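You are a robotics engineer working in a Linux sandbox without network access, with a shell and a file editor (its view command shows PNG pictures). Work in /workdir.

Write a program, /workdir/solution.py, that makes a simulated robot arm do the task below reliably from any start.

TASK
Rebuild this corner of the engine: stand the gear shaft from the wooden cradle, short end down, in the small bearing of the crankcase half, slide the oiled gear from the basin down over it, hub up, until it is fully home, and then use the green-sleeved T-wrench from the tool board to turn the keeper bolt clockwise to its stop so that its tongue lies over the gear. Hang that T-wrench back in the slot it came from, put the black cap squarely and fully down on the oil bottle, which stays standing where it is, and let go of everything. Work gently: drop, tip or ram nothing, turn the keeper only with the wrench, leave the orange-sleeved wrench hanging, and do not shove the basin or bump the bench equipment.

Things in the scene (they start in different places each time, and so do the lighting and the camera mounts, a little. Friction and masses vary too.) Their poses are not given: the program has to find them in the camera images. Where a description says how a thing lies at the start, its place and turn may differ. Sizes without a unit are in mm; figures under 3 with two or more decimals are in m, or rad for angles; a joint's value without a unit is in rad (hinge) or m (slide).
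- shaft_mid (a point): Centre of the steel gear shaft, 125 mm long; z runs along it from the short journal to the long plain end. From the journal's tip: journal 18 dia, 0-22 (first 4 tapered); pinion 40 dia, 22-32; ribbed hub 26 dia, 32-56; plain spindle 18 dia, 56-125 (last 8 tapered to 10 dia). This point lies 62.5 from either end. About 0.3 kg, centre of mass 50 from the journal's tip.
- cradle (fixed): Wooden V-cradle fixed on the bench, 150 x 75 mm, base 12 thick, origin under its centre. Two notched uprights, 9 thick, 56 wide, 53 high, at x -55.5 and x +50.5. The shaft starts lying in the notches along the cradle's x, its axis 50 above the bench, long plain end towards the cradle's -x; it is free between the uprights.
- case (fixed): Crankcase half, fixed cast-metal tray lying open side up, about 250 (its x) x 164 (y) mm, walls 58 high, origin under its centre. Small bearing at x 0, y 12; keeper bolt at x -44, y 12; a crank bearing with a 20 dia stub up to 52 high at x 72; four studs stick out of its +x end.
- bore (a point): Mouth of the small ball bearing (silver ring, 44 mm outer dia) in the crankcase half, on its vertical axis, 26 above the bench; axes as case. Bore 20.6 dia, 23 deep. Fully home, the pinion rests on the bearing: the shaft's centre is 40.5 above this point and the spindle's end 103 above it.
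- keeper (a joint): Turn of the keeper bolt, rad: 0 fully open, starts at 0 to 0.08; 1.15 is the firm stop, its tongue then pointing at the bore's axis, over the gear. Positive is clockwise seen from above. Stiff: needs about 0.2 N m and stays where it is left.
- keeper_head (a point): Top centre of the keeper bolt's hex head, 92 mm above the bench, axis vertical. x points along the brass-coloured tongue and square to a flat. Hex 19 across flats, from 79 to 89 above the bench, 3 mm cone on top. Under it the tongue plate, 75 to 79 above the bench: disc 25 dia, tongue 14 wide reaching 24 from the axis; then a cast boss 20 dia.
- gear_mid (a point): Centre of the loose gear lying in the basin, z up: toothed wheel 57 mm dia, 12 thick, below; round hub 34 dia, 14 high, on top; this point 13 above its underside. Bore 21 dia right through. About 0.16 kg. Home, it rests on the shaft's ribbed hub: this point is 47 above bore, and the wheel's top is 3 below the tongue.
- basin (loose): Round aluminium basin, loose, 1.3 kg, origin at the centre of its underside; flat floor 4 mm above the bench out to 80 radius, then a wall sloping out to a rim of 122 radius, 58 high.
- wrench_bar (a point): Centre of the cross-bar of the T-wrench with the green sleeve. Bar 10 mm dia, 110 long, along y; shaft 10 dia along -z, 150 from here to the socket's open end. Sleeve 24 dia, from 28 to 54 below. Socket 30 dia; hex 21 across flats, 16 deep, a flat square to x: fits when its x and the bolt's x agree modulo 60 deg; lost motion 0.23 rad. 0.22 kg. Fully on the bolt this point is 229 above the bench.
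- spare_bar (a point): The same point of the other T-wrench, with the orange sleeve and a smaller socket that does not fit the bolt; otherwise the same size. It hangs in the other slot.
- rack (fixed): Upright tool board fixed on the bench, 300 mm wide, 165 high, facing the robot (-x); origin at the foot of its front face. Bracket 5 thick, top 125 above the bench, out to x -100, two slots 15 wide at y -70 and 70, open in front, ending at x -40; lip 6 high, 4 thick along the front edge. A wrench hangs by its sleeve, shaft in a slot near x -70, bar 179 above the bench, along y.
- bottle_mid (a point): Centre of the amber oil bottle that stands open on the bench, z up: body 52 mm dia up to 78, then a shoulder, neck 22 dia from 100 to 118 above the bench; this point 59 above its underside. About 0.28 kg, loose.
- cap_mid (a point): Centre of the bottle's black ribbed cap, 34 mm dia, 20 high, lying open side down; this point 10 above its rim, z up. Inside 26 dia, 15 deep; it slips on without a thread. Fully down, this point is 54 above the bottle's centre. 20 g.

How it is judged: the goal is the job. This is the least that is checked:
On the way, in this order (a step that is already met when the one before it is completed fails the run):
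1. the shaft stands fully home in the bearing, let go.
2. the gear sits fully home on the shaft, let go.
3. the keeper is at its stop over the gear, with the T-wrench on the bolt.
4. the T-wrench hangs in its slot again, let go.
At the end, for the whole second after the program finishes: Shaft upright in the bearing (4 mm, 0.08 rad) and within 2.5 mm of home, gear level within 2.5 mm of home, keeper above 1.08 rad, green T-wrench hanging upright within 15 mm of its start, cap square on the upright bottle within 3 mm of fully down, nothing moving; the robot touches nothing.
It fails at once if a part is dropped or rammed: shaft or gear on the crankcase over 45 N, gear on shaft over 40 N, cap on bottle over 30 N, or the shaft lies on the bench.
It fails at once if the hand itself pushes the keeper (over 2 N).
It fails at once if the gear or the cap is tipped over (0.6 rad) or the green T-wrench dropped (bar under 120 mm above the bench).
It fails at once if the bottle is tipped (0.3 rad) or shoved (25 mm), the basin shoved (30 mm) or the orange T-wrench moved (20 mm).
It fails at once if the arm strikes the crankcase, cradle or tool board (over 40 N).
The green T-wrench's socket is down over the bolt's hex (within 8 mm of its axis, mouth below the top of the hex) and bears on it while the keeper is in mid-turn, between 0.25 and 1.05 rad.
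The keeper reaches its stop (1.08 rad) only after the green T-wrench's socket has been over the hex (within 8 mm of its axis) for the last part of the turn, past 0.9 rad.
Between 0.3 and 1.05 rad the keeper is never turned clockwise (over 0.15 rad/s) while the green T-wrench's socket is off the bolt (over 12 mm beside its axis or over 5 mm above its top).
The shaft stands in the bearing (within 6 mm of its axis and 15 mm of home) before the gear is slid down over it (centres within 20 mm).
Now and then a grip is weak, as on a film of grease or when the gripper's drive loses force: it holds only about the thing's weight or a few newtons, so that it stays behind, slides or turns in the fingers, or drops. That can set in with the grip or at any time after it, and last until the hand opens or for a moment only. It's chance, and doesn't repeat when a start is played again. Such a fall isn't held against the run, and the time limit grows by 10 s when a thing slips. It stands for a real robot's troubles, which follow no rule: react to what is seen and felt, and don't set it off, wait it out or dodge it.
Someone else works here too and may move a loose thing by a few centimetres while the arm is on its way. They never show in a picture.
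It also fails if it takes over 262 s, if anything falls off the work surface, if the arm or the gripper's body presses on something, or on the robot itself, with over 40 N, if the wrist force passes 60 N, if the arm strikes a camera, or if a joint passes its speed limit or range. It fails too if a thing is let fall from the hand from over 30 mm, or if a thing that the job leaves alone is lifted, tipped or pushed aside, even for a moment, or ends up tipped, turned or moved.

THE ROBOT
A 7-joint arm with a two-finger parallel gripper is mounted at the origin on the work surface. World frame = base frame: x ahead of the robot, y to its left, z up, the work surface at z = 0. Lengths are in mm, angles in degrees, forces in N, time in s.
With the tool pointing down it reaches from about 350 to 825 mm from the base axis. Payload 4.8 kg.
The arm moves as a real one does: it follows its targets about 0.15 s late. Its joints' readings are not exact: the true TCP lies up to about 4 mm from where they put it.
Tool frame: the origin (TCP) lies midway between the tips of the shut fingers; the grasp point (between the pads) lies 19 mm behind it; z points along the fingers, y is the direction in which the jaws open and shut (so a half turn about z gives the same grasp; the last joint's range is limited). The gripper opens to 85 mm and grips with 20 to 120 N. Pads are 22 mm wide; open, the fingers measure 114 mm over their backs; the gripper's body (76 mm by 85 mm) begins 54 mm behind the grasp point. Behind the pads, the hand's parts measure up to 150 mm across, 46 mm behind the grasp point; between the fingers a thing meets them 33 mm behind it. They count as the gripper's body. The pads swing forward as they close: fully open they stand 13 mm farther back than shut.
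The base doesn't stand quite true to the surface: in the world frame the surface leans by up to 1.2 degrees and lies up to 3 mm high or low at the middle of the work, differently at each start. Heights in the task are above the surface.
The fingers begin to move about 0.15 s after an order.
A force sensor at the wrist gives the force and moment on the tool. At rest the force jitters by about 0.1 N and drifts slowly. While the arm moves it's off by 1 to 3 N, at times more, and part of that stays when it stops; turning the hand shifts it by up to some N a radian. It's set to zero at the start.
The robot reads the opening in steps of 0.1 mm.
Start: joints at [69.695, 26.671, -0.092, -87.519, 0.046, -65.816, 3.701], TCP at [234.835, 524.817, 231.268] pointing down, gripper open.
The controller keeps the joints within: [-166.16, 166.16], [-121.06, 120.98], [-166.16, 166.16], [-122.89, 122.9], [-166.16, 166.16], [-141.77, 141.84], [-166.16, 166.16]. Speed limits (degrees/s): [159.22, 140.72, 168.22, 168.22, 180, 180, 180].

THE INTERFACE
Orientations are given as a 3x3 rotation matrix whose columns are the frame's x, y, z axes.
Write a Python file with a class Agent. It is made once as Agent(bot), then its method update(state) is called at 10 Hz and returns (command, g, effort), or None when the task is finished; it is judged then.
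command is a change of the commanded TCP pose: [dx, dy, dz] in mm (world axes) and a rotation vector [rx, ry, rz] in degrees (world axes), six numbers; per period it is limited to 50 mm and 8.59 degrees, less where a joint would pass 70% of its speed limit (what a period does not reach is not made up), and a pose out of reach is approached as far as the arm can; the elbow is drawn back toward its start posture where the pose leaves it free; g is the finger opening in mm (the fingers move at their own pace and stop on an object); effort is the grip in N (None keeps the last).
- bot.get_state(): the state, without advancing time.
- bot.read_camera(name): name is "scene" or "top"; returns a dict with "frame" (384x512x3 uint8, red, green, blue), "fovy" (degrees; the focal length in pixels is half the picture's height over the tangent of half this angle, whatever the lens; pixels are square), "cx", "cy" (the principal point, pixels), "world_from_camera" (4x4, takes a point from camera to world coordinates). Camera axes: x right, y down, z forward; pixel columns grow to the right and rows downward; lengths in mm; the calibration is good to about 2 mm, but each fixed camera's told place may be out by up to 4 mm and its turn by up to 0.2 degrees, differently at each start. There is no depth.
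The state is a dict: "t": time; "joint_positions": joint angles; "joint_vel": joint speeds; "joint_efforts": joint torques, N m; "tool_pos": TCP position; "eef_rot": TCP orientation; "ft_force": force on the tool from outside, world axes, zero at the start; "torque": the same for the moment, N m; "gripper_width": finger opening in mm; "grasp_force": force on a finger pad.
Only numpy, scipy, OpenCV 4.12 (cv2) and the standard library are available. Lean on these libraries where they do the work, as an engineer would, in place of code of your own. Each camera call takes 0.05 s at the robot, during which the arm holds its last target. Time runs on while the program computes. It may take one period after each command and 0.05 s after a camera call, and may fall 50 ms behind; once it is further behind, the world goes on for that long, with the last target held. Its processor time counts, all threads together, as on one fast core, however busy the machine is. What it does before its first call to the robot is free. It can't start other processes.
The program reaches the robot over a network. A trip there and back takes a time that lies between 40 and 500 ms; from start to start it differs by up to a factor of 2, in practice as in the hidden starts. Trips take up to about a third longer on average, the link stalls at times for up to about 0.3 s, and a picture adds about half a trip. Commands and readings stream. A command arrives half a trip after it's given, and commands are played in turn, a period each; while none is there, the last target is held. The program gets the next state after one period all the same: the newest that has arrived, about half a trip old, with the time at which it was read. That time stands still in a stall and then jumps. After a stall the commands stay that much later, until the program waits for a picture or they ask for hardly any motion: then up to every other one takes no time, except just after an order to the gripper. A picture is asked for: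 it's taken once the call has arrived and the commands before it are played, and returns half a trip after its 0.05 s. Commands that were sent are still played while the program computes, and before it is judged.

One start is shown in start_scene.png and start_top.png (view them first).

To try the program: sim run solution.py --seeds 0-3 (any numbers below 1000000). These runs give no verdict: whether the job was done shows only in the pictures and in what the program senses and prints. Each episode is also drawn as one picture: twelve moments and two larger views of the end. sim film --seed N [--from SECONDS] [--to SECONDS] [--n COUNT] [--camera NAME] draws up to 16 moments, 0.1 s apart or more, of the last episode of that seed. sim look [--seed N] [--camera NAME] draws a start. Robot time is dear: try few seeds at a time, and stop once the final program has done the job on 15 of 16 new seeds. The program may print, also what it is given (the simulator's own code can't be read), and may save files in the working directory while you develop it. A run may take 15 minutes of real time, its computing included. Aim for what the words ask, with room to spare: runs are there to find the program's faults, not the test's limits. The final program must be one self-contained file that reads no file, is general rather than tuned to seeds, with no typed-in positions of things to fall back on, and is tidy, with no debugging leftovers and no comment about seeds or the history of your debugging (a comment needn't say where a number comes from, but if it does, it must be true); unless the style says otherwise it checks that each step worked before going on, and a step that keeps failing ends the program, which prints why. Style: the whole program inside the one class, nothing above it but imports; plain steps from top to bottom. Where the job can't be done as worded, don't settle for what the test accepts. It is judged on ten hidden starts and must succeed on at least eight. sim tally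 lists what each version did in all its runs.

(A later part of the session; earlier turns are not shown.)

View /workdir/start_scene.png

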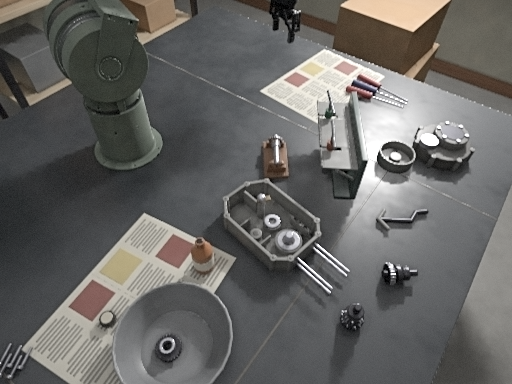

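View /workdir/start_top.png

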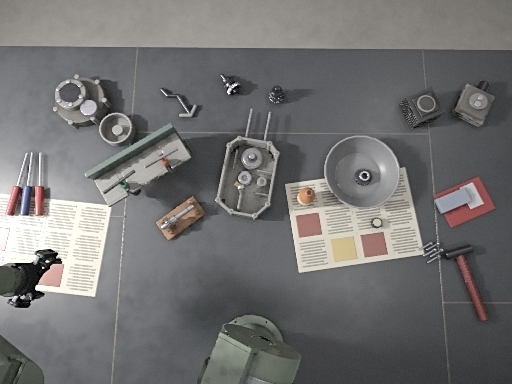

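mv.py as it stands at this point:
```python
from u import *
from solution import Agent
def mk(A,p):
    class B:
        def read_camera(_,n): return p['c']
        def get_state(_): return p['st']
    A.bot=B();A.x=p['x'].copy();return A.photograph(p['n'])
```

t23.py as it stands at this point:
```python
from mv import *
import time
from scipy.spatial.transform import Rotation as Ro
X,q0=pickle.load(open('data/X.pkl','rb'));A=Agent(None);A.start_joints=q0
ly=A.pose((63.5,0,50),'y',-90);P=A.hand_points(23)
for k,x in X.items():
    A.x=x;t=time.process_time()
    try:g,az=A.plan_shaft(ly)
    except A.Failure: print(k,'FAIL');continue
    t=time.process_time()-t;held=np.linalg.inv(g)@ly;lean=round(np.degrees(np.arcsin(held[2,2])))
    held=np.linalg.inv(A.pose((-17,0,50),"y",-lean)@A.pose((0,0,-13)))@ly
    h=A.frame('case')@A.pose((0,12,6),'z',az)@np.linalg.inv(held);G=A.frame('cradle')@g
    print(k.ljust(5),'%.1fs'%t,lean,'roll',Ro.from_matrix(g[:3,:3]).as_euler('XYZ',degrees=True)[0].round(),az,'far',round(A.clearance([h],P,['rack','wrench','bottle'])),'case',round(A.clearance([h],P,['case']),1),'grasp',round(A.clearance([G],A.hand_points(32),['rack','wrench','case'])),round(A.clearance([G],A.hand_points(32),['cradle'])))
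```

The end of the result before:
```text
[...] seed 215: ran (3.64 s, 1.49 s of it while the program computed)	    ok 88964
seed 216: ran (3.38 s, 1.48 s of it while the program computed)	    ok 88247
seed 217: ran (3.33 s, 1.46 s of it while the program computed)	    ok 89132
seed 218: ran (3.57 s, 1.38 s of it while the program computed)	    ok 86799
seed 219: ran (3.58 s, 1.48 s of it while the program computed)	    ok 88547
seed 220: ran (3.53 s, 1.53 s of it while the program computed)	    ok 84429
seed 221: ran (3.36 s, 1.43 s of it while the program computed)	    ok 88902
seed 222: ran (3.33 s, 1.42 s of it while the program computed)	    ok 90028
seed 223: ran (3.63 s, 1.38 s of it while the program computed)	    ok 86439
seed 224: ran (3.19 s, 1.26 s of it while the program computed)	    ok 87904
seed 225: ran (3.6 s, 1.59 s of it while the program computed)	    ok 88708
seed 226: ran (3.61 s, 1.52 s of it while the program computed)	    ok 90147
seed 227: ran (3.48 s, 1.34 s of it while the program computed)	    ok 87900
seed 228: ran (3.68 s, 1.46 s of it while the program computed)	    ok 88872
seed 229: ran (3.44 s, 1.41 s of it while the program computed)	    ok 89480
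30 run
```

```bash
cd /workdir && sed -i "s/^for k,x in X.items():/import glob\nX={f[6:11]:pickle.load(open(f,'rb')) for f in sorted(glob.glob('data\/y*.pkl'))}|{k:X[k] for k in ('28987','29107','29037','s12')}\nfor k,x in X.items():/" t23.py; OMP_NUM_THREADS=1 python3 t23.py; python3 - <<'E'
from mv import *
import glob
A=Agent(None)
for f in sorted(glob.glob('data/y*.pkl')):
    A.x=pickle.load(open(f,'rb'));g=A.frame('gear')[:2,3];c=A.frame('cap')[:2,3]
    fac=-45;turns=sorted(fac+np.arange(-80,91,10),key=lambda t:abs(t-fac))
    room=max(A.clearance([A.frame('cap')@A.pose((0,0,5),'z',t)],A.hand_points(50),['bottle','case','basin']) for t in turns)
    rg=A.clearance([A.frame('gear')@A.pose((0,0,15),'z',A.x[24]-20)],A.hand_points(50),['bottle','case'])
    gi=A.clearance([A.frame('case')@A.pose((0,12,75+h),'z',-20) for h in (0,30,60)],A.hand_points(44),['bottle','rack','wrench'])
    print(f[6:11],'gear r',round(A.distance(g,'basin')),'room',round(rg),'fit',round(gi),'cap',c.round(),round(np.hypot(*c)),'room',round(room),'gear reach',round(np.hypot(*g)),'wrench',A.at(np.linalg.inv(A.frame('rack')),A.frame('wrench')[:3,3]).round()[:2],round(A.x[33]-A.x[27]),round(np.hypot(*A.x[31:33])))
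E
```

```text
84429 1.8s 31 roll -30.0 105 far 106 case 7.1 grasp 29 11
84441 1.8s 31 roll -20.0 105 far 84 case 7.1 grasp 23 13
84557 2.0s 38 roll -0.0 105 far 107 case 7.3 grasp 61 15
85291 6.8s 31 roll -30.0 105 far 83 case 7.1 grasp 8 11
85915 1.8s 38 roll -0.0 105 far 74 case 7.3 grasp 59 15
86201 1.8s 38 roll -0.0 105 far 110 case 7.3 grasp 47 15
86439 1.9s 38 roll -10.0 105 far 37 case 7.3 grasp 27 12
86785 1.8s 38 roll -0.0 105 far 54 case 7.3 grasp 23 15
86799 1.8s 38 roll -0.0 105 far 46 case 7.3 grasp 48 15
87125 2.9s 38 roll -30.0 105 far 94 case 7.3 grasp 17 7
87380 1.7s 45 roll -0.0 145 far 18 case 7.7 grasp 34 12
87675 1.8s 38 roll -0.0 105 far 105 case 7.3 grasp 30 15
87801 1.8s 38 roll -0.0 105 far 63 case 7.3 grasp 25 15
87900 1.9s 38 roll -0.0 105 far 59 case 7.3 grasp 32 15
87904 1.7s 38 roll -0.0 105 far 92 case 7.3 grasp 82 15
88076 1.8s 38 roll -0.0 105 far 69 case 7.3 grasp 66 15
88247 1.6s 45 roll -0.0 115 far 19 case 7.8 grasp 23 12
88547 2.7s 24 roll -30.0 105 far 122 case 6.9 grasp 16 14
88664 FAIL
88708 1.4s 38 roll -0.0 105 far 27 case 7.3 grasp 61 15
88872 1.6s 38 roll -0.0 105 far 58 case 7.3 grasp 121 15
88902 1.5s 38 roll -0.0 105 far 168 case 7.3 grasp 92 15
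88964 1.6s 24 roll -30.0 105 far 77 case 6.9 grasp 24 14
89041 1.4s 38 roll -0.0 105 far 112 case 7.3 grasp 37 15
89132 1.4s 38 roll -0.0 105 far 72 case 7.3 grasp 43 15
89337 2.8s 38 roll -20.0 125 far 11 case 4.9 grasp 10 9
89480 6.1s 45 roll -40.0 105 far 95 case 7.3 grasp 9 1
90028 4.3s 38 roll -30.0 105 far 70 case 7.3 grasp 14 7
90147 1.8s 31 roll -10.0 105 far 33 case 7.1 grasp 26 15
28987 6.2s 24 roll -20.0 -80 far 89 case 7.0 grasp 7 16
29107 3.2s 38 roll -40.0 115 far 18 case 7.6 grasp 7 4
29037 1.4s 45 roll -0.0 125 far 22 case 7.7 grasp 52 12
s12   2.1s 38 roll -20.0 115 far 42 case 7.6 grasp 11 9
84429 gear r 14 room 151 fit 115 cap [ 360. -400.] 539 room 52 gear reach 678 wrench [-72.  68.] 88 630
84441 gear r 12 room 118 fit 115 cap [ 421. -247.] 488 room 26 gear reach 682 wrench [-71.  70.] 83 640
84557 gear r 8 room 104 fit 162 cap [ 328. -372.] 496 room 38 gear reach 661 wrench [-71. -71.] 96 599
85291 gear r 11 room 189 fit 177 cap [ 390. -408.] 564 room 35 gear reach 692 wrench [-69.  69.] 89 675
85915 gear r 16 room 145 fit 132 cap [ 293. -357.] 462 room 172 gear reach 710 wrench [-73. -70.] 97 660
86201 gear r 11 room 152 fit 123 cap [ 453. -356.] 576 room 17 gear reach 700 wrench [-71. -71.] 92 652
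86439 gear r 13 room 126 fit 69 cap [ 334. -395.] 518 room 34 gear reach 665 wrench [-74. -71.] 95 621
86785 gear r 11 room 119 fit 90 cap [ 456. -390.] 600 room 19 gear reach 714 wrench [-74. -69.] 86 637
86799 gear r 14 room 169 fit 76 cap [ 447. -297.] 537 room 39 gear reach 709 wrench [-71. -71.] 89 632
87125 gear r 8 room 107 fit 88 cap [ 336. -405.] 526 room 84 gear reach 610 wrench [-68.  69.] 96 630
87380 gear r 17 room 192 fit 24 cap [ 415. -343.] 538 room 70 gear reach 710 wrench [-70.  71.] 91 584
87675 gear r 9 room 119 fit 135 cap [ 334. -275.] 433 room 63 gear reach 669 wrench [-70. -69.] 93 662
87801 gear r 17 room 187 fit 93 cap [ 407. -258.] 482 room 19 gear reach 634 wrench [-70. -71.] 95 622
87900 gear r 5 room 141 fit 106 cap [ 327. -295.] 440 room 150 gear reach 671 wrench [-72. -71.] 87 656
87904 gear r 17 room 109 fit 100 cap [ 378. -250.] 453 room 44 gear reach 658 wrench [-70.  69.] 87 664
88076 gear r 16 room 107 fit 89 cap [ 326. -378.] 499 room 39 gear reach 651 wrench [-71. -72.] 94 617
88247 gear r 14 room 138 fit 52 cap [ 458. -367.] 587 room 55 gear reach 645 wrench [-72. -69.] 85 603
88547 gear r 19 room 168 fit 146 cap [ 388. -418.] 570 room 60 gear reach 644 wrench [-68. -70.] 93 662
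88664 gear r 21 room 172 fit 47 cap [ 436. -180.] 471 room 30 gear reach 677 wrench [-70. -70.] 85 616
88708 gear r 20 room 135 fit 53 cap [ 343. -294.] 452 room 18 gear reach 642 wrench [-74.  70.] 95 574
88872 gear r 12 room 231 fit 131 cap [ 355. -276.] 449 room 57 gear reach 716 wrench [-70.  72.] 93 649
88902 gear r 23 room 177 fit 199 cap [ 502. -250.] 561 room 19 gear reach 668 wrench [-66. -69.] 82 676
88964 gear r 23 room 133 fit 97 cap [ 297. -361.] 468 room 29 gear reach 585 wrench [-71. -71.] 88 633
89041 gear r 19 room 130 fit 140 cap [ 340. -398.] 524 room 64 gear reach 587 wrench [-70. -70.] 85 639
89132 gear r 13 room 145 fit 95 cap [ 385. -309.] 494 room 22 gear reach 701 wrench [-73. -71.] 87 650
89337 gear r 14 room 155 fit 41 cap [ 371. -285.] 468 room 68 gear reach 622 wrench [-69. -71.] 84 598
89480 gear r 15 room 83 fit 123 cap [ 390. -372.] 539 room 69 gear reach 647 wrench [-69. -70.] 91 675
90028 gear r 14 room 181 fit 93 cap [ 491. -245.] 549 room 22 gear reach 629 wrench [-71. -71.] 86 642
90147 gear r 15 room 90 fit 64 cap [ 353. -395.] 530 room 49 gear reach 620 wrench [-73.  69.] 91 657
```

```bash
cd /workdir && cat > t25.py <<'E'
from mv import *
import sys
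from scipy.optimize import least_squares
X,q0=pickle.load(open('data/X.pkl','rb'));A=Agent(None);A.start_joints=q0
ly=A.pose((63.5,0,50),'y',-90);W=A.hand_points(32);N=A.hand_points(23);sh=A.filled(A.shaft_model())
def ik(pose,self=A):
    def misfit(joints):
        reached = self.chain(joints)[-1]
        return np.r_[reached[:3, 3] - pose[:3, 3], 200 * (reached[:3, :3] - pose[:3, :3]).ravel(), 0.02 * (joints - self.start_joints)]
    wrist = self.at(pose, (0, 0, 366))
    guess = np.r_[np.degrees(np.arctan2(wrist[1], wrist[0])), self.start_joints[1:6], -60]
    fit = least_squares(misfit, guess, bounds=(3 - self.JOINT_RANGE, self.JOINT_RANGE - 3), max_nfev=15)
    elbow, forearm_end, wrist, tcp = [link[:3, 3] for link in self.chain(fit.x)[3:]]
    spine = np.vstack([np.linspace(elbow, forearm_end, 8), np.linspace(wrist, 1.6 * forearm_end - 0.6 * wrist, 3), [0.75 * wrist + 0.25 * tcp]])
    return f"{np.linalg.norm(fit.fun[:12]):.0f}/{self.clearance([np.eye(4)], spine, ['rack', 'wrench', 'case', 'bottle']):.0f}/q4{fit.x[3]:.0f}"
for k in sys.argv[1:]:
    A.x=X[k] if k in X else pickle.load(open(f'data/y{k}.pkl','rb'));print(k,A.x[22:31].round());cr=A.frame('cradle')
    for lean in (52,45,38,31,24,17):
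        held=np.linalg.inv(A.pose((-17,0,50),"y",-lean)@A.pose((0,0,-13)))@ly;o=[]
        for roll in range(-50,11,10):
            g=ly@A.pose(angles=-roll)@np.linalg.inv(held);h=cr@g;li=A.raised(h,15)
            path=[h@A.pose((0,0,b)) for b in (0,30,80)]+[li,A.raised(h@A.pose((0,0,80)),50)]
            o.append(f"{A.clearance(path,W,['rack','wrench','case']):.0f},{A.clearance([li@A.pose((0,0,b))@held for b in (40,80)],sh,['rack','wrench']):.0f},{A.clearance([h],W,['cradle']):.0f} {ik(h)}".ljust(25))
        print(lean,*o);o=[]
        for az in (105,125,145,-80,-95,-110):
            h=A.frame('case')@A.pose((0,12,6),'z',az)@np.linalg.inv(held);path=[A.raised(s,z) for s in (h,h@A.pose((0,0,60))) for z in (0,30,60)]
            o.append(f"{az}: {A.clearance(path,N,['rack','wrench','bottle']):.0f},{A.clearance([h],N,['case']):.0f} {ik(h)}".ljust(28))
        print('      ',*o)
E
python3 t25.py 88664 89480 85291 28987; sim look --seed 211 --camera top
```

```text
88664 [497.  91.   3. 590. 367.  21. 433. 394. 119.]
52 12,49,0 34/70/q4-120      2,45,0 12/93/q4-120       0,39,0 0/105/q4-119       0,30,1 0/84/q4-113        0,22,5 0/60/q4-106        0,13,9 0/38/q4-98         0,6,5 0/25/q4-90         
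       105: 21,7 0/146/q4-105       125: 40,8 0/187/q4-113       145: 58,11 1/227/q4-118      -80: 81,6 0/241/q4-89        -95: 84,6 0/242/q4-97        -110: 88,5 0/240/q4-103     
45 15,51,1 55/89/q4-120      7,46,1 29/109/q4-120      0,41,3 0/122/q4-120       0,33,5 0/98/q4-116        0,24,9 0/76/q4-108        0,14,12 0/57/q4-100       0,4,9 0/47/q4-91         
       105: 17,7 0/132/q4-105       125: 40,8 0/184/q4-115       145: 61,8 0/216/q4-118       -80: 81,7 0/228/q4-87        -95: 83,6 0/229/q4-96        -110: 87,5 0/225/q4-103     
38 18,52,4 73/95/q4-120      11,47,4 43/112/q4-120     0,41,7 9/131/q4-120       0,36,9 0/117/q4-117       0,26,12 0/96/q4-110       0,15,15 0/78/q4-101       0,4,12 0/68/q4-91        
       105: 16,7 0/116/q4-104       125: 40,5 0/181/q4-116       145: 63,4 0/197/q4-119       -80: 81,7 0/215/q4-85        -95: 83,6 0/216/q4-95        -110: 87,4 0/205/q4-103     
31 20,53,8 88/106/q4-120     13,48,9 51/132/q4-120     4,42,11 13/148/q4-120     0,36,13 0/136/q4-119      0,28,15 0/115/q4-111      0,16,18 0/97/q4-101       0,4,15 0/85/q4-91        
       105: 16,7 0/102/q4-102       125: 40,2 0/175/q4-116       145: 66,1 0/178/q4-120       -80: 81,7 0/202/q4-83        -95: 83,6 0/177/q4-94        -110: 87,4 0/162/q4-104     
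24 23,55,11 94/149/q4-120    14,49,12 53/161/q4-120    6,42,14 12/168/q4-120     0,36,16 0/153/q4-120      0,30,18 0/132/q4-111      0,18,21 0/113/q4-102      0,6,18 0/100/q4-91       
       105: 13,7 0/95/q4-100        125: 42,0 0/167/q4-115       145: 68,0 0/161/q4-120       -80: 81,7 0/190/q4-81        -95: 83,5 0/139/q4-92        -110: 87,4 0/119/q4-103     
17 24,56,12 94/195/q4-120    16,50,13 50/186/q4-120    8,43,15 8/187/q4-120      0,37,18 0/168/q4-120      0,30,21 0/146/q4-111      0,20,24 0/126/q4-101      0,8,21 0/112/q4-91       
       105: 14,5 0/79/q4-98         125: 43,0 0/161/q4-114       145: 69,0 0/144/q4-120       -80: 81,7 0/178/q4-81        -95: 83,5 0/105/q4-90        -110: 72,4 0/76/q4-102      
89480 [484.  84.  -5. 627. 399.  31. 473. 391. 126.]
52 12,47,0 0/90/q4-119       3,43,0 0/115/q4-113       0,39,0 0/111/q4-108       0,31,1 0/98/q4-102        0,22,5 0/74/q4-93         0,14,9 0/51/q4-85         0,6,5 0/33/q4-79         
       105: 98,7 0/178/q4-103       125: 113,8 0/224/q4-111      145: 132,11 0/234/q4-116     -80: 157,6 0/241/q4-95       -95: 159,6 0/242/q4-102      -110: 162,5 0/240/q4-108    
45 15,49,1 8/97/q4-120       7,44,1 0/125/q4-117       0,39,3 0/134/q4-113       0,33,5 0/110/q4-106       0,24,9 0/86/q4-97         0,14,12 0/64/q4-87        0,4,9 0/48/q4-80         
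       105: 92,7 0/159/q4-102       125: 113,8 0/215/q4-112      145: 134,8 0/216/q4-118      -80: 157,7 0/228/q4-94       -95: 159,6 0/229/q4-102      -110: 161,5 0/225/q4-109    
38 17,50,4 29/115/q4-120     11,45,4 2/137/q4-120      0,39,7 0/151/q4-118       0,34,9 0/126/q4-110       0,26,12 0/103/q4-100      0,15,15 0/82/q4-90        0,4,12 0/68/q4-81        
       105: 83,7 0/141/q4-100       125: 112,5 0/206/q4-113      145: 135,4 0/197/q4-120      -80: 157,7 0/206/q4-92       -95: 158,6 0/215/q4-101      -110: 161,4 0/211/q4-110    
31 20,52,8 47/138/q4-120     12,46,9 16/160/q4-120     3,40,11 0/166/q4-120      0,34,13 0/142/q4-113      0,27,15 0/119/q4-103      0,16,18 0/99/q4-91        0,4,15 0/86/q4-81        
       105: 75,7 0/123/q4-98        125: 112,2 0/195/q4-112      145: 137,1 0/179/q4-120      -80: 136,7 0/164/q4-90       -95: 146,6 0/175/q4-101      -110: 161,4 0/196/q4-110    
24 22,53,11 62/160/q4-120    14,47,12 26/178/q4-120    6,41,14 0/180/q4-120      0,34,16 0/156/q4-115      0,28,18 0/133/q4-105      0,17,21 0/114/q4-93       0,5,18 0/100/q4-82       
       105: 71,7 0/95/q4-96         125: 111,0 0/179/q4-111      145: 139,0 0/161/q4-120      -80: 102,7 0/121/q4-88       -95: 114,5 0/135/q4-99       -110: 161,4 0/149/q4-110    
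17 22,54,12 72/171/q4-120    15,48,13 32/188/q4-120    7,41,15 0/191/q4-120      0,34,18 0/167/q4-116      0,28,21 0/144/q4-106      0,19,24 0/125/q4-94       0,6,21 0/111/q4-82       
       105: 56,5 0/79/q4-94         125: 111,0 0/166/q4-109      145: 140,0 0/144/q4-120      -80: 75,7 0/79/q4-88         -95: 89,5 0/95/q4-98         -110: 144,4 0/104/q4-109    
85291 [550. -53.  -4. 628. 371.  22. 475. 372. 120.]
52 16,52,0 10/116/q4-120     6,48,0 0/124/q4-118       0,43,0 0/111/q4-115       0,34,1 0/98/q4-108        0,26,5 0/77/q4-100        0,17,9 0/56/q4-92         0,9,5 0/41/q4-84         
       105: 135,7 0/173/q4-105      125: 139,8 0/214/q4-113      145: 157,11 0/234/q4-118     -80: 214,6 0/241/q4-79       -95: 209,6 0/242/q4-86       -110: 197,5 0/238/q4-94     
45 19,54,1 31/123/q4-120     11,49,1 8/137/q4-120      0,44,3 0/132/q4-118       0,37,5 0/109/q4-112       0,28,9 0/85/q4-104        0,18,12 0/64/q4-94        0,8,9 0/48/q4-86         
       105: 115,7 0/148/q4-105      125: 127,8 0/200/q4-116      145: 151,8 0/216/q4-117      -80: 204,7 0/228/q4-76       -95: 195,6 0/229/q4-85       -110: 173,5 0/209/q4-94     
38 21,55,4 51/123/q4-120     14,50,4 24/144/q4-120     3,45,7 0/148/q4-120       0,39,9 0/124/q4-114       0,30,12 0/101/q4-106      0,19,15 0/81/q4-96        0,8,12 0/68/q4-86        
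       105: 98,7 0/126/q4-103       125: 117,5 0/190/q4-118      145: 147,4 0/197/q4-120      -80: 195,7 0/215/q4-73       -95: 177,6 0/213/q4-83       -110: 149,4 0/181/q4-94     
31 24,57,8 69/131/q4-120     16,51,9 36/149/q4-120     7,45,11 0/165/q4-120      0,39,13 0/141/q4-116      0,32,15 0/118/q4-108      0,20,18 0/99/q4-97        0,8,15 0/86/q4-86        
       105: 78,7 0/110/q4-102       125: 109,2 0/183/q4-118      145: 145,1 0/178/q4-120      -80: 188,7 0/202/q4-70       -95: 161,6 0/193/q4-82       -110: 124,4 0/153/q4-93     
24 27,58,11 81/143/q4-120    18,52,12 42/164/q4-120    10,46,14 2/178/q4-120     0,40,16 0/156/q4-118      0,33,18 0/133/q4-109      0,22,21 0/114/q4-98       0,9,18 0/100/q4-87       
       105: 61,7 0/95/q4-100        125: 104,0 0/173/q4-118      145: 145,0 13/158/q4-120     -80: 183,7 0/190/q4-67       -95: 147,5 0/176/q4-80       -110: 94,4 0/128/q4-92      
17 29,59,12 85/173/q4-120    20,53,13 44/183/q4-120    12,47,15 2/191/q4-120     1,40,18 0/168/q4-118      0,34,21 0/145/q4-109      0,24,24 0/126/q4-99       0,11,21 0/111/q4-87      
       105: 51,5 0/81/q4-98         125: 102,0 0/166/q4-116      145: 145,0 5/142/q4-120      -80: 180,7 0/179/q4-65       -95: 135,5 0/164/q4-77       -110: 67,4 0/103/q4-90      
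28987 [543. -86.  -2. 588. 186.  10. 398. 304. 129.]
52 16,41,0 26/37/q4-120      4,33,0 7/58/q4-120        0,26,0 0/53/q4-120        0,18,1 0/34/q4-115        0,10,5 0/24/q4-107        0,3,9 0/26/q4-100         0,0,5 0/35/q4-93         
       105: 9,7 0/109/q4-107        125: 11,8 0/130/q4-114       145: 16,11 0/162/q4-120      -80: 84,6 0/241/q4-76        -95: 80,6 0/218/q4-84        -110: 76,5 0/196/q4-92      
45 24,46,1 49/40/q4-120      12,38,1 28/59/q4-120      0,30,3 1/76/q4-120        0,22,5 0/61/q4-119        0,14,9 0/51/q4-111        0,5,12 0/50/q4-103        0,0,9 0/51/q4-96         
       105: 0,7 0/89/q4-107         125: 0,8 0/120/q4-116        145: 9,8 0/162/q4-120        -80: 84,7 0/228/q4-73        -95: 79,6 0/202/q4-81        -110: 76,5 0/174/q4-91      
38 32,52,4 72/46/q4-120      19,44,4 47/62/q4-120      6,36,7 15/87/q4-120       0,28,9 0/88/q4-120        0,18,12 0/76/q4-114       0,9,15 0/71/q4-105        0,0,12 0/70/q4-96        
       105: 0,7 0/66/q4-108         125: 0,5 0/110/q4-118        145: 3,4 0/163/q4-120        -80: 83,7 0/215/q4-70        -95: 79,6 0/187/q4-80        -110: 76,4 0/152/q4-90      
31 36,54,8 93/46/q4-120      27,49,9 62/80/q4-120      13,43,11 26/106/q4-120    0,33,13 0/112/q4-120      0,23,15 0/98/q4-117       0,13,18 0/89/q4-107       0,2,15 0/86/q4-98        
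       105: 0,7 0/42/q4-106         125: 0,2 0/105/q4-120        145: 0,1 1/167/q4-120        -80: 83,7 0/202/q4-66        -95: 79,6 0/174/q4-78        -110: 73,4 0/132/q4-89      
24 39,57,11 110/77/q4-120    31,51,12 72/115/q4-120    21,46,14 31/129/q4-120    7,39,16 0/131/q4-120      0,28,18 0/117/q4-117      0,18,21 0/107/q4-109      0,7,18 0/100/q4-99       
       105: 0,7 0/25/q4-105         125: 0,0 0/102/q4-120        145: 3,0 0/160/q4-120        -80: 83,7 0/190/q4-63        -95: 79,5 0/163/q4-75        -110: 63,4 0/114/q4-88      
17 43,59,12 117/149/q4-120   34,54,13 75/152/q4-120    26,48,15 32/154/q4-120    13,42,18 0/151/q4-120     0,34,21 0/136/q4-117      0,23,24 0/122/q4-110      0,12,21 0/111/q4-101     
       105: 0,5 0/25/q4-103         125: 0,0 0/92/q4-120         145: 0,0 25/135/q4-120       -80: 84,7 0/179/q4-60        -95: 76,5 0/157/q4-73        -110: 53,4 0/100/q4-86      
picture: /workdir/pics/look_2.png
```

View /workdir/pics/look_2.png

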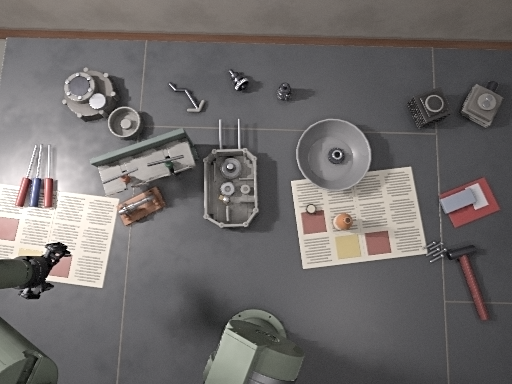

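```bash
cd /workdir && python3 - <<'E'
from mv import *
from scipy.spatial.transform import Rotation as R
A=Agent(None);A.x=rd('data/r28987.pics')[4]['x'];H=A.hand_points(32)
for l in [l for l in rd('data/r28987.log') if 6<l['t']<24][::3]:
    print(round(l['t'],1),l['hand'][:3,3].round(),(l['aim']-l['hand'])[:3,3].round(),R.from_matrix((l['aim']@np.linalg.inv(l['hand']))[:3,:3]).as_rotvec(degrees=True).round(1),l['joint_positions'].round(1),round(A.clearance([l['hand']],H,['rack','wrench'])),l['where'][12:40])
E
```

```text
6.0 [390. 290. 216.] [ 0. -1. -4.] [1.6 0.6 0.5] [  64.1   28.3   -6.3 -100.3  -24.9  -68.4  -49. ] 84 123/travel:533/move:1048/mov
6.3 [391. 290. 215.] [  3.  -6. -19.] [8.9 3.5 2.6] [  64.1   28.3   -6.4 -100.3  -24.8  -68.2  -49.1] 84 123/travel:533/move:1048/mov
6.6 [392. 295. 207.] [  6. -18. -32.] [17.1  6.2  4.7] [  63.4   27.5   -6.9 -101.4  -23.   -64.7  -51.9] 80 123/travel:533/move:1048/mov
6.9 [396. 289. 192.] [  7. -20. -43.] [21.3  6.6  6.2] [  58.6   23.3   -7.2 -106.   -17.6  -55.4  -60.8] 71 123/travel:533/move:1048/mov
7.2 [401. 279. 171.] [  6. -17. -44.] [21.6  5.4  6.3] [  48.8   19.4   -5.7 -111.3   -6.5  -44.6  -78.1] 63 123/travel:533/move:1048/mov
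7.5 [405. 271. 147.] [  4. -13. -35.] [16.8  3.4  4.6] [  32.3   17.7    0.  -115.3   12.4  -37.6 -105.9] 47 123/travel:533/move:1048/mov
7.8 [416. 262. 130.] [ -6.  -5. -20.] [7.3 2.3 2.4] [  14.9   19.4    6.5 -116.9   31.5  -37.3 -134.7] 32 124/look:1024/look:481/pause
8.1 [417. 257. 114.] [-7.  0. -4.] [1.3 0.8 1. ] [   6.1   22.9    9.2 -117.1   40.5  -39.6 -149.6] 30 124/look:1024/look:481/pause
8.9 [410. 259. 111.] [ -1.   5. -12.] [-0.1  0.  -0. ] [   4.9   23.8    9.4 -117.2   42.4  -40.9 -152.8] 35 125/move:1048/move:514
9.2 [408. 260. 109.] [  0.  16. -31.] [-0.3 -0.2 -0.1] [   5.1   24.     9.2 -117.2   42.5  -40.9 -152.9] 36 125/move:1048/move:514
9.5 [410. 265.  96.] [ -1.  19. -33.] [-0.1 -0.1  0.2] [   5.8   25.7    9.3 -117.2   43.6  -39.  -153.8] 26 125/move:1048/move:514
9.8 [408. 278.  74.] [  0.   7. -12.] [-0.1 -0.3 -0. ] [   6.6   28.4   10.4 -117.4   45.3  -36.  -155.2] 19 126/approach:355/feel:558
10.1 [408. 285.  62.] [ 1.  2. -3.] [-0.1 -0.2 -0. ] [   6.9   29.9   11.  -117.4   46.2  -34.3 -156.1] 15 126/approach:355/feel:558
10.4 [409. 285.  62.] [-0.  3. -6.] [-0. -0. -0.] [   7.    29.9   11.  -117.4   46.3  -34.1 -156.2] 14 126/approach:355/feel:558
10.7 [408. 287.  59.] [ 0.  3. -6.] [-0.  -0.1 -0. ] [   7.1   30.3   11.1 -117.4   46.6  -33.7 -156.5] 14 126/approach:355/feel:558
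11.0 [407. 288.  55.] [ 1.  3. -5.] [-0.  -0.2 -0. ] [   7.2   30.8   11.2 -117.4   46.9  -33.3 -156.7] 14 126/approach:355/feel:558
11.3 [407. 290.  52.] [ 1.  4. -6.] [-0.  -0.2 -0. ] [   7.3   31.1   11.4 -117.4   47.1  -32.9 -156.9] 12 126/approach:355/feel:558
11.6 [407. 292.  49.] [ 1.  4. -5.] [-0.  -0.2 -0. ] [   7.3   31.6   11.5 -117.4   47.4  -32.5 -157.2] 11 126/approach:355/feel:558
11.9 [409. 294.  47.] [-1.  3. -6.] [-0.  -0.1 -0. ] [   7.4   31.9   11.7 -117.2   47.6  -32.1 -157.4] 9 126/approach:355/feel:558
12.2 [409. 296.  43.] [-1.  2. -3.] [-0.  -0.1 -0. ] [   7.5   32.4   11.9 -117.1   47.9  -31.7 -157.6] 8 126/approach:357/look:1024/l
12.5 [409. 297.  41.] [-0. -0. -1.] [-0.1 -0.1 -0. ] [   7.5   32.7   12.1 -117.1   48.1  -31.3 -157.7] 6 127/grip:1033/grip:362/pause
13.3 [409. 298.  40.] [-0. -1. -0.] [-0.1 -0.1 -0. ] [   7.5   32.8   12.1 -117.1   48.1  -31.3 -157.8] 6 127/grip:1033/grip:365/move:
13.6 [409. 297.  40.] [-0. -1.  0.] [-0.1 -0.1 -0. ] [   7.5   32.8   12.1 -117.1   48.1  -31.3 -157.8] 6 127/grip:1033/grip:366/work_
14.3 [409. 298.  40.] [-0. -1.  1.] [-0.1 -0.1 -0. ] [   7.5   32.8   12.1 -117.1   48.1  -31.3 -157.8] 6 129/back_off:567
14.7 [409. 298.  40.] [ 0. -1.  2.] [-0.1 -0.1 -0. ] [   7.5   32.8   12.1 -117.1   48.1  -31.3 -157.8] 6 129/back_off:567
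14.9 [409. 298.  40.] [ 0. -1.  4.] [-0.1 -0.1 -0. ] [   7.5   32.7   12.1 -117.1   48.1  -31.3 -157.8] 6 129/back_off:567
15.3 [409. 298.  41.] [-0. -2.  5.] [-0.1 -0.1 -0. ] [   7.6   32.7   12.1 -117.1   48.1  -31.3 -157.6] 6 131/lift:378/move:1048/move:
15.6 [408. 299.  44.] [ 0. -2. 12.] [-0.2 -0.2  0.1] [   7.7   32.4   12.  -117.1   48.1  -31.6 -157.3] 8 131/lift:378/move:1048/move:
15.9 [409. 298.  49.] [-1. -1.  8.] [-0.1 -0.1  0. ] [   7.9   31.7   11.6 -117.    47.5  -32.2 -156.7] 8 131/lift:379/pause:477
16.1 [410. 297.  58.] [-1. -1. -1.] [-0.1  0.1 -0. ] [   8.3   30.6   11.1 -116.9   47.   -33.1 -155.7] 11 131/lift:379/pause:477
16.4 [410. 297.  59.] [-1. -2.  1.] [-0.1  0.1 -0. ] [   8.4   30.5   11.  -116.9   46.9  -33.2 -155.6] 11 135/move:1048/move:514
16.8 [409. 297.  58.] [ -0. -17.  27.] [-0.1  0.1 -0. ] [   8.5   30.5   10.9 -116.9   46.9  -33.2 -155.6] 11 135/move:1048/move:514
17.1 [406. 294.  60.] [  4. -33.  57.] [-0.  -0.6 -0.1] [   8.5   30.4   10.5 -116.8   46.5  -34.2 -155.3] 14 135/move:1048/move:514
17.3 [408. 279.  92.] [  2. -22.  37.] [-0.1 -0.1 -0.3] [   8.1   26.4    8.7 -116.7   44.4  -38.2 -153.5] 24 138/travel:533/move:1048/mov
17.6 [412. 261. 122.] [-2. -4. 43.] [-0.1  0.3 -0. ] [   7.3   22.9    6.9 -116.2   42.3  -42.4 -151.9] 35 138/travel:533/move:1048/mov
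18.0 [410. 255. 133.] [ 1.  2. 76.] [-0.  -0.6  0.3] [   7.3   21.9    6.  -115.6   41.3  -44.6 -150.4] 40 138/travel:533/move:1048/mov
18.3 [412. 257. 177.] [-1. -1. 43.] [-0.4  0.  -0.1] [   8.9   17.4    4.6 -113.7   38.8  -49.3 -145.9] 57 138/travel:533/move:1048/mov
18.6 [412. 258. 217.] [  5. -18.   3.] [-4.6 -1.2 -1. ] [  10.1   13.8    3.5 -111.5   36.8  -53.8 -141.8] 70 138/travel:533/move:1048/mov
18.9 [411. 253. 219.] [ 20. -46.   1.] [-11.7  -4.7  -2.5] [  11.1   13.6    2.7 -111.    35.4  -54.5 -140. ] 73 138/travel:533/move:1048/mov
19.1 [418. 235. 218.] [ 31. -71.   2.] [-17.8  -7.5  -3.9] [  14.1   12.6    1.2 -110.9   29.7  -52.7 -134.7] 68 138/travel:533/move:1048/mov
19.4 [435. 204. 222.] [ 35. -90.  -2.] [-22.2  -9.4  -5. ] [  19.3   11.2   -1.1 -110.9   19.2  -49.5 -124.8] 60 138/travel:533/move:1048/mov
19.8 [458. 155. 225.] [ 33. -94.  -5.] [-22.7 -10.1  -5. ] [  27.9   10.7   -5.2 -112.5    1.1  -45.5 -107.7] 56 138/travel:533/move:1048/mov
20.1 [480. 104. 228.] [ 32. -92.  -8.] [-22.1 -10.2  -4.7] [  37.4   12.8  -11.3 -115.3  -18.9  -42.7  -88.6] 52 138/travel:533/move:1048/mov
20.4 [501.  54. 227.] [ 28. -86.  -7.] [-20.3  -9.9  -3.9] [  46.7   18.6  -19.6 -118.   -36.8  -41.   -70.5] 42 138/travel:533/move:1048/mov
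20.6 [521.   9. 227.] [ 22. -74.  -7.] [-17.1  -8.5  -3.1] [  54.2   27.4  -28.9 -119.8  -50.2  -39.   -55.4] 42 138/travel:533/move:1048/mov
20.9 [538. -31. 225.] [ 12. -49.  -5.] [-11.   -5.5  -2. ] [  59.4   39.1  -37.8 -120.8  -60.1  -35.7  -41.6] 61 138/travel:533/move:1048/mov
21.3 [551. -64. 224.] [ -1. -18. -14.] [-3.2 -1.4 -0.8] [  61.5   50.5  -44.1 -121.1  -67.6  -32.7  -29.8] 67 138/travel:533/move:1048/mov
21.6 [555. -78. 222.] [ -5.  -4. -50.] [-0.1  0.1 -0.3] [  61.6   55.2  -46.  -121.4  -70.8  -31.8  -24.6] 65 138/travel:533/move:1048/mov
21.8 [553. -79. 208.] [ -3.  -4. -68.] [-0.6  0.4 -0.2] [  61.6   57.1  -46.3 -121.9  -72.1  -30.   -21.3] 53 138/travel:533/move:1048/mov
22.1 [552. -81. 170.] [ -2.  -2. -33.] [ 0.2  0.2 -0.2] [  61.3   63.3  -46.3 -121.9  -75.1  -26.9  -14.2] 23 139/inspect:1039/inspect:404
22.4 [549. -84. 143.] [ 1.  1. -6.] [ 0.4 -0.1 -0. ] [  60.8   67.4  -45.9 -121.9  -77.6  -25.3   -9.1] 23 141/insert:1036/insert:437/m
```

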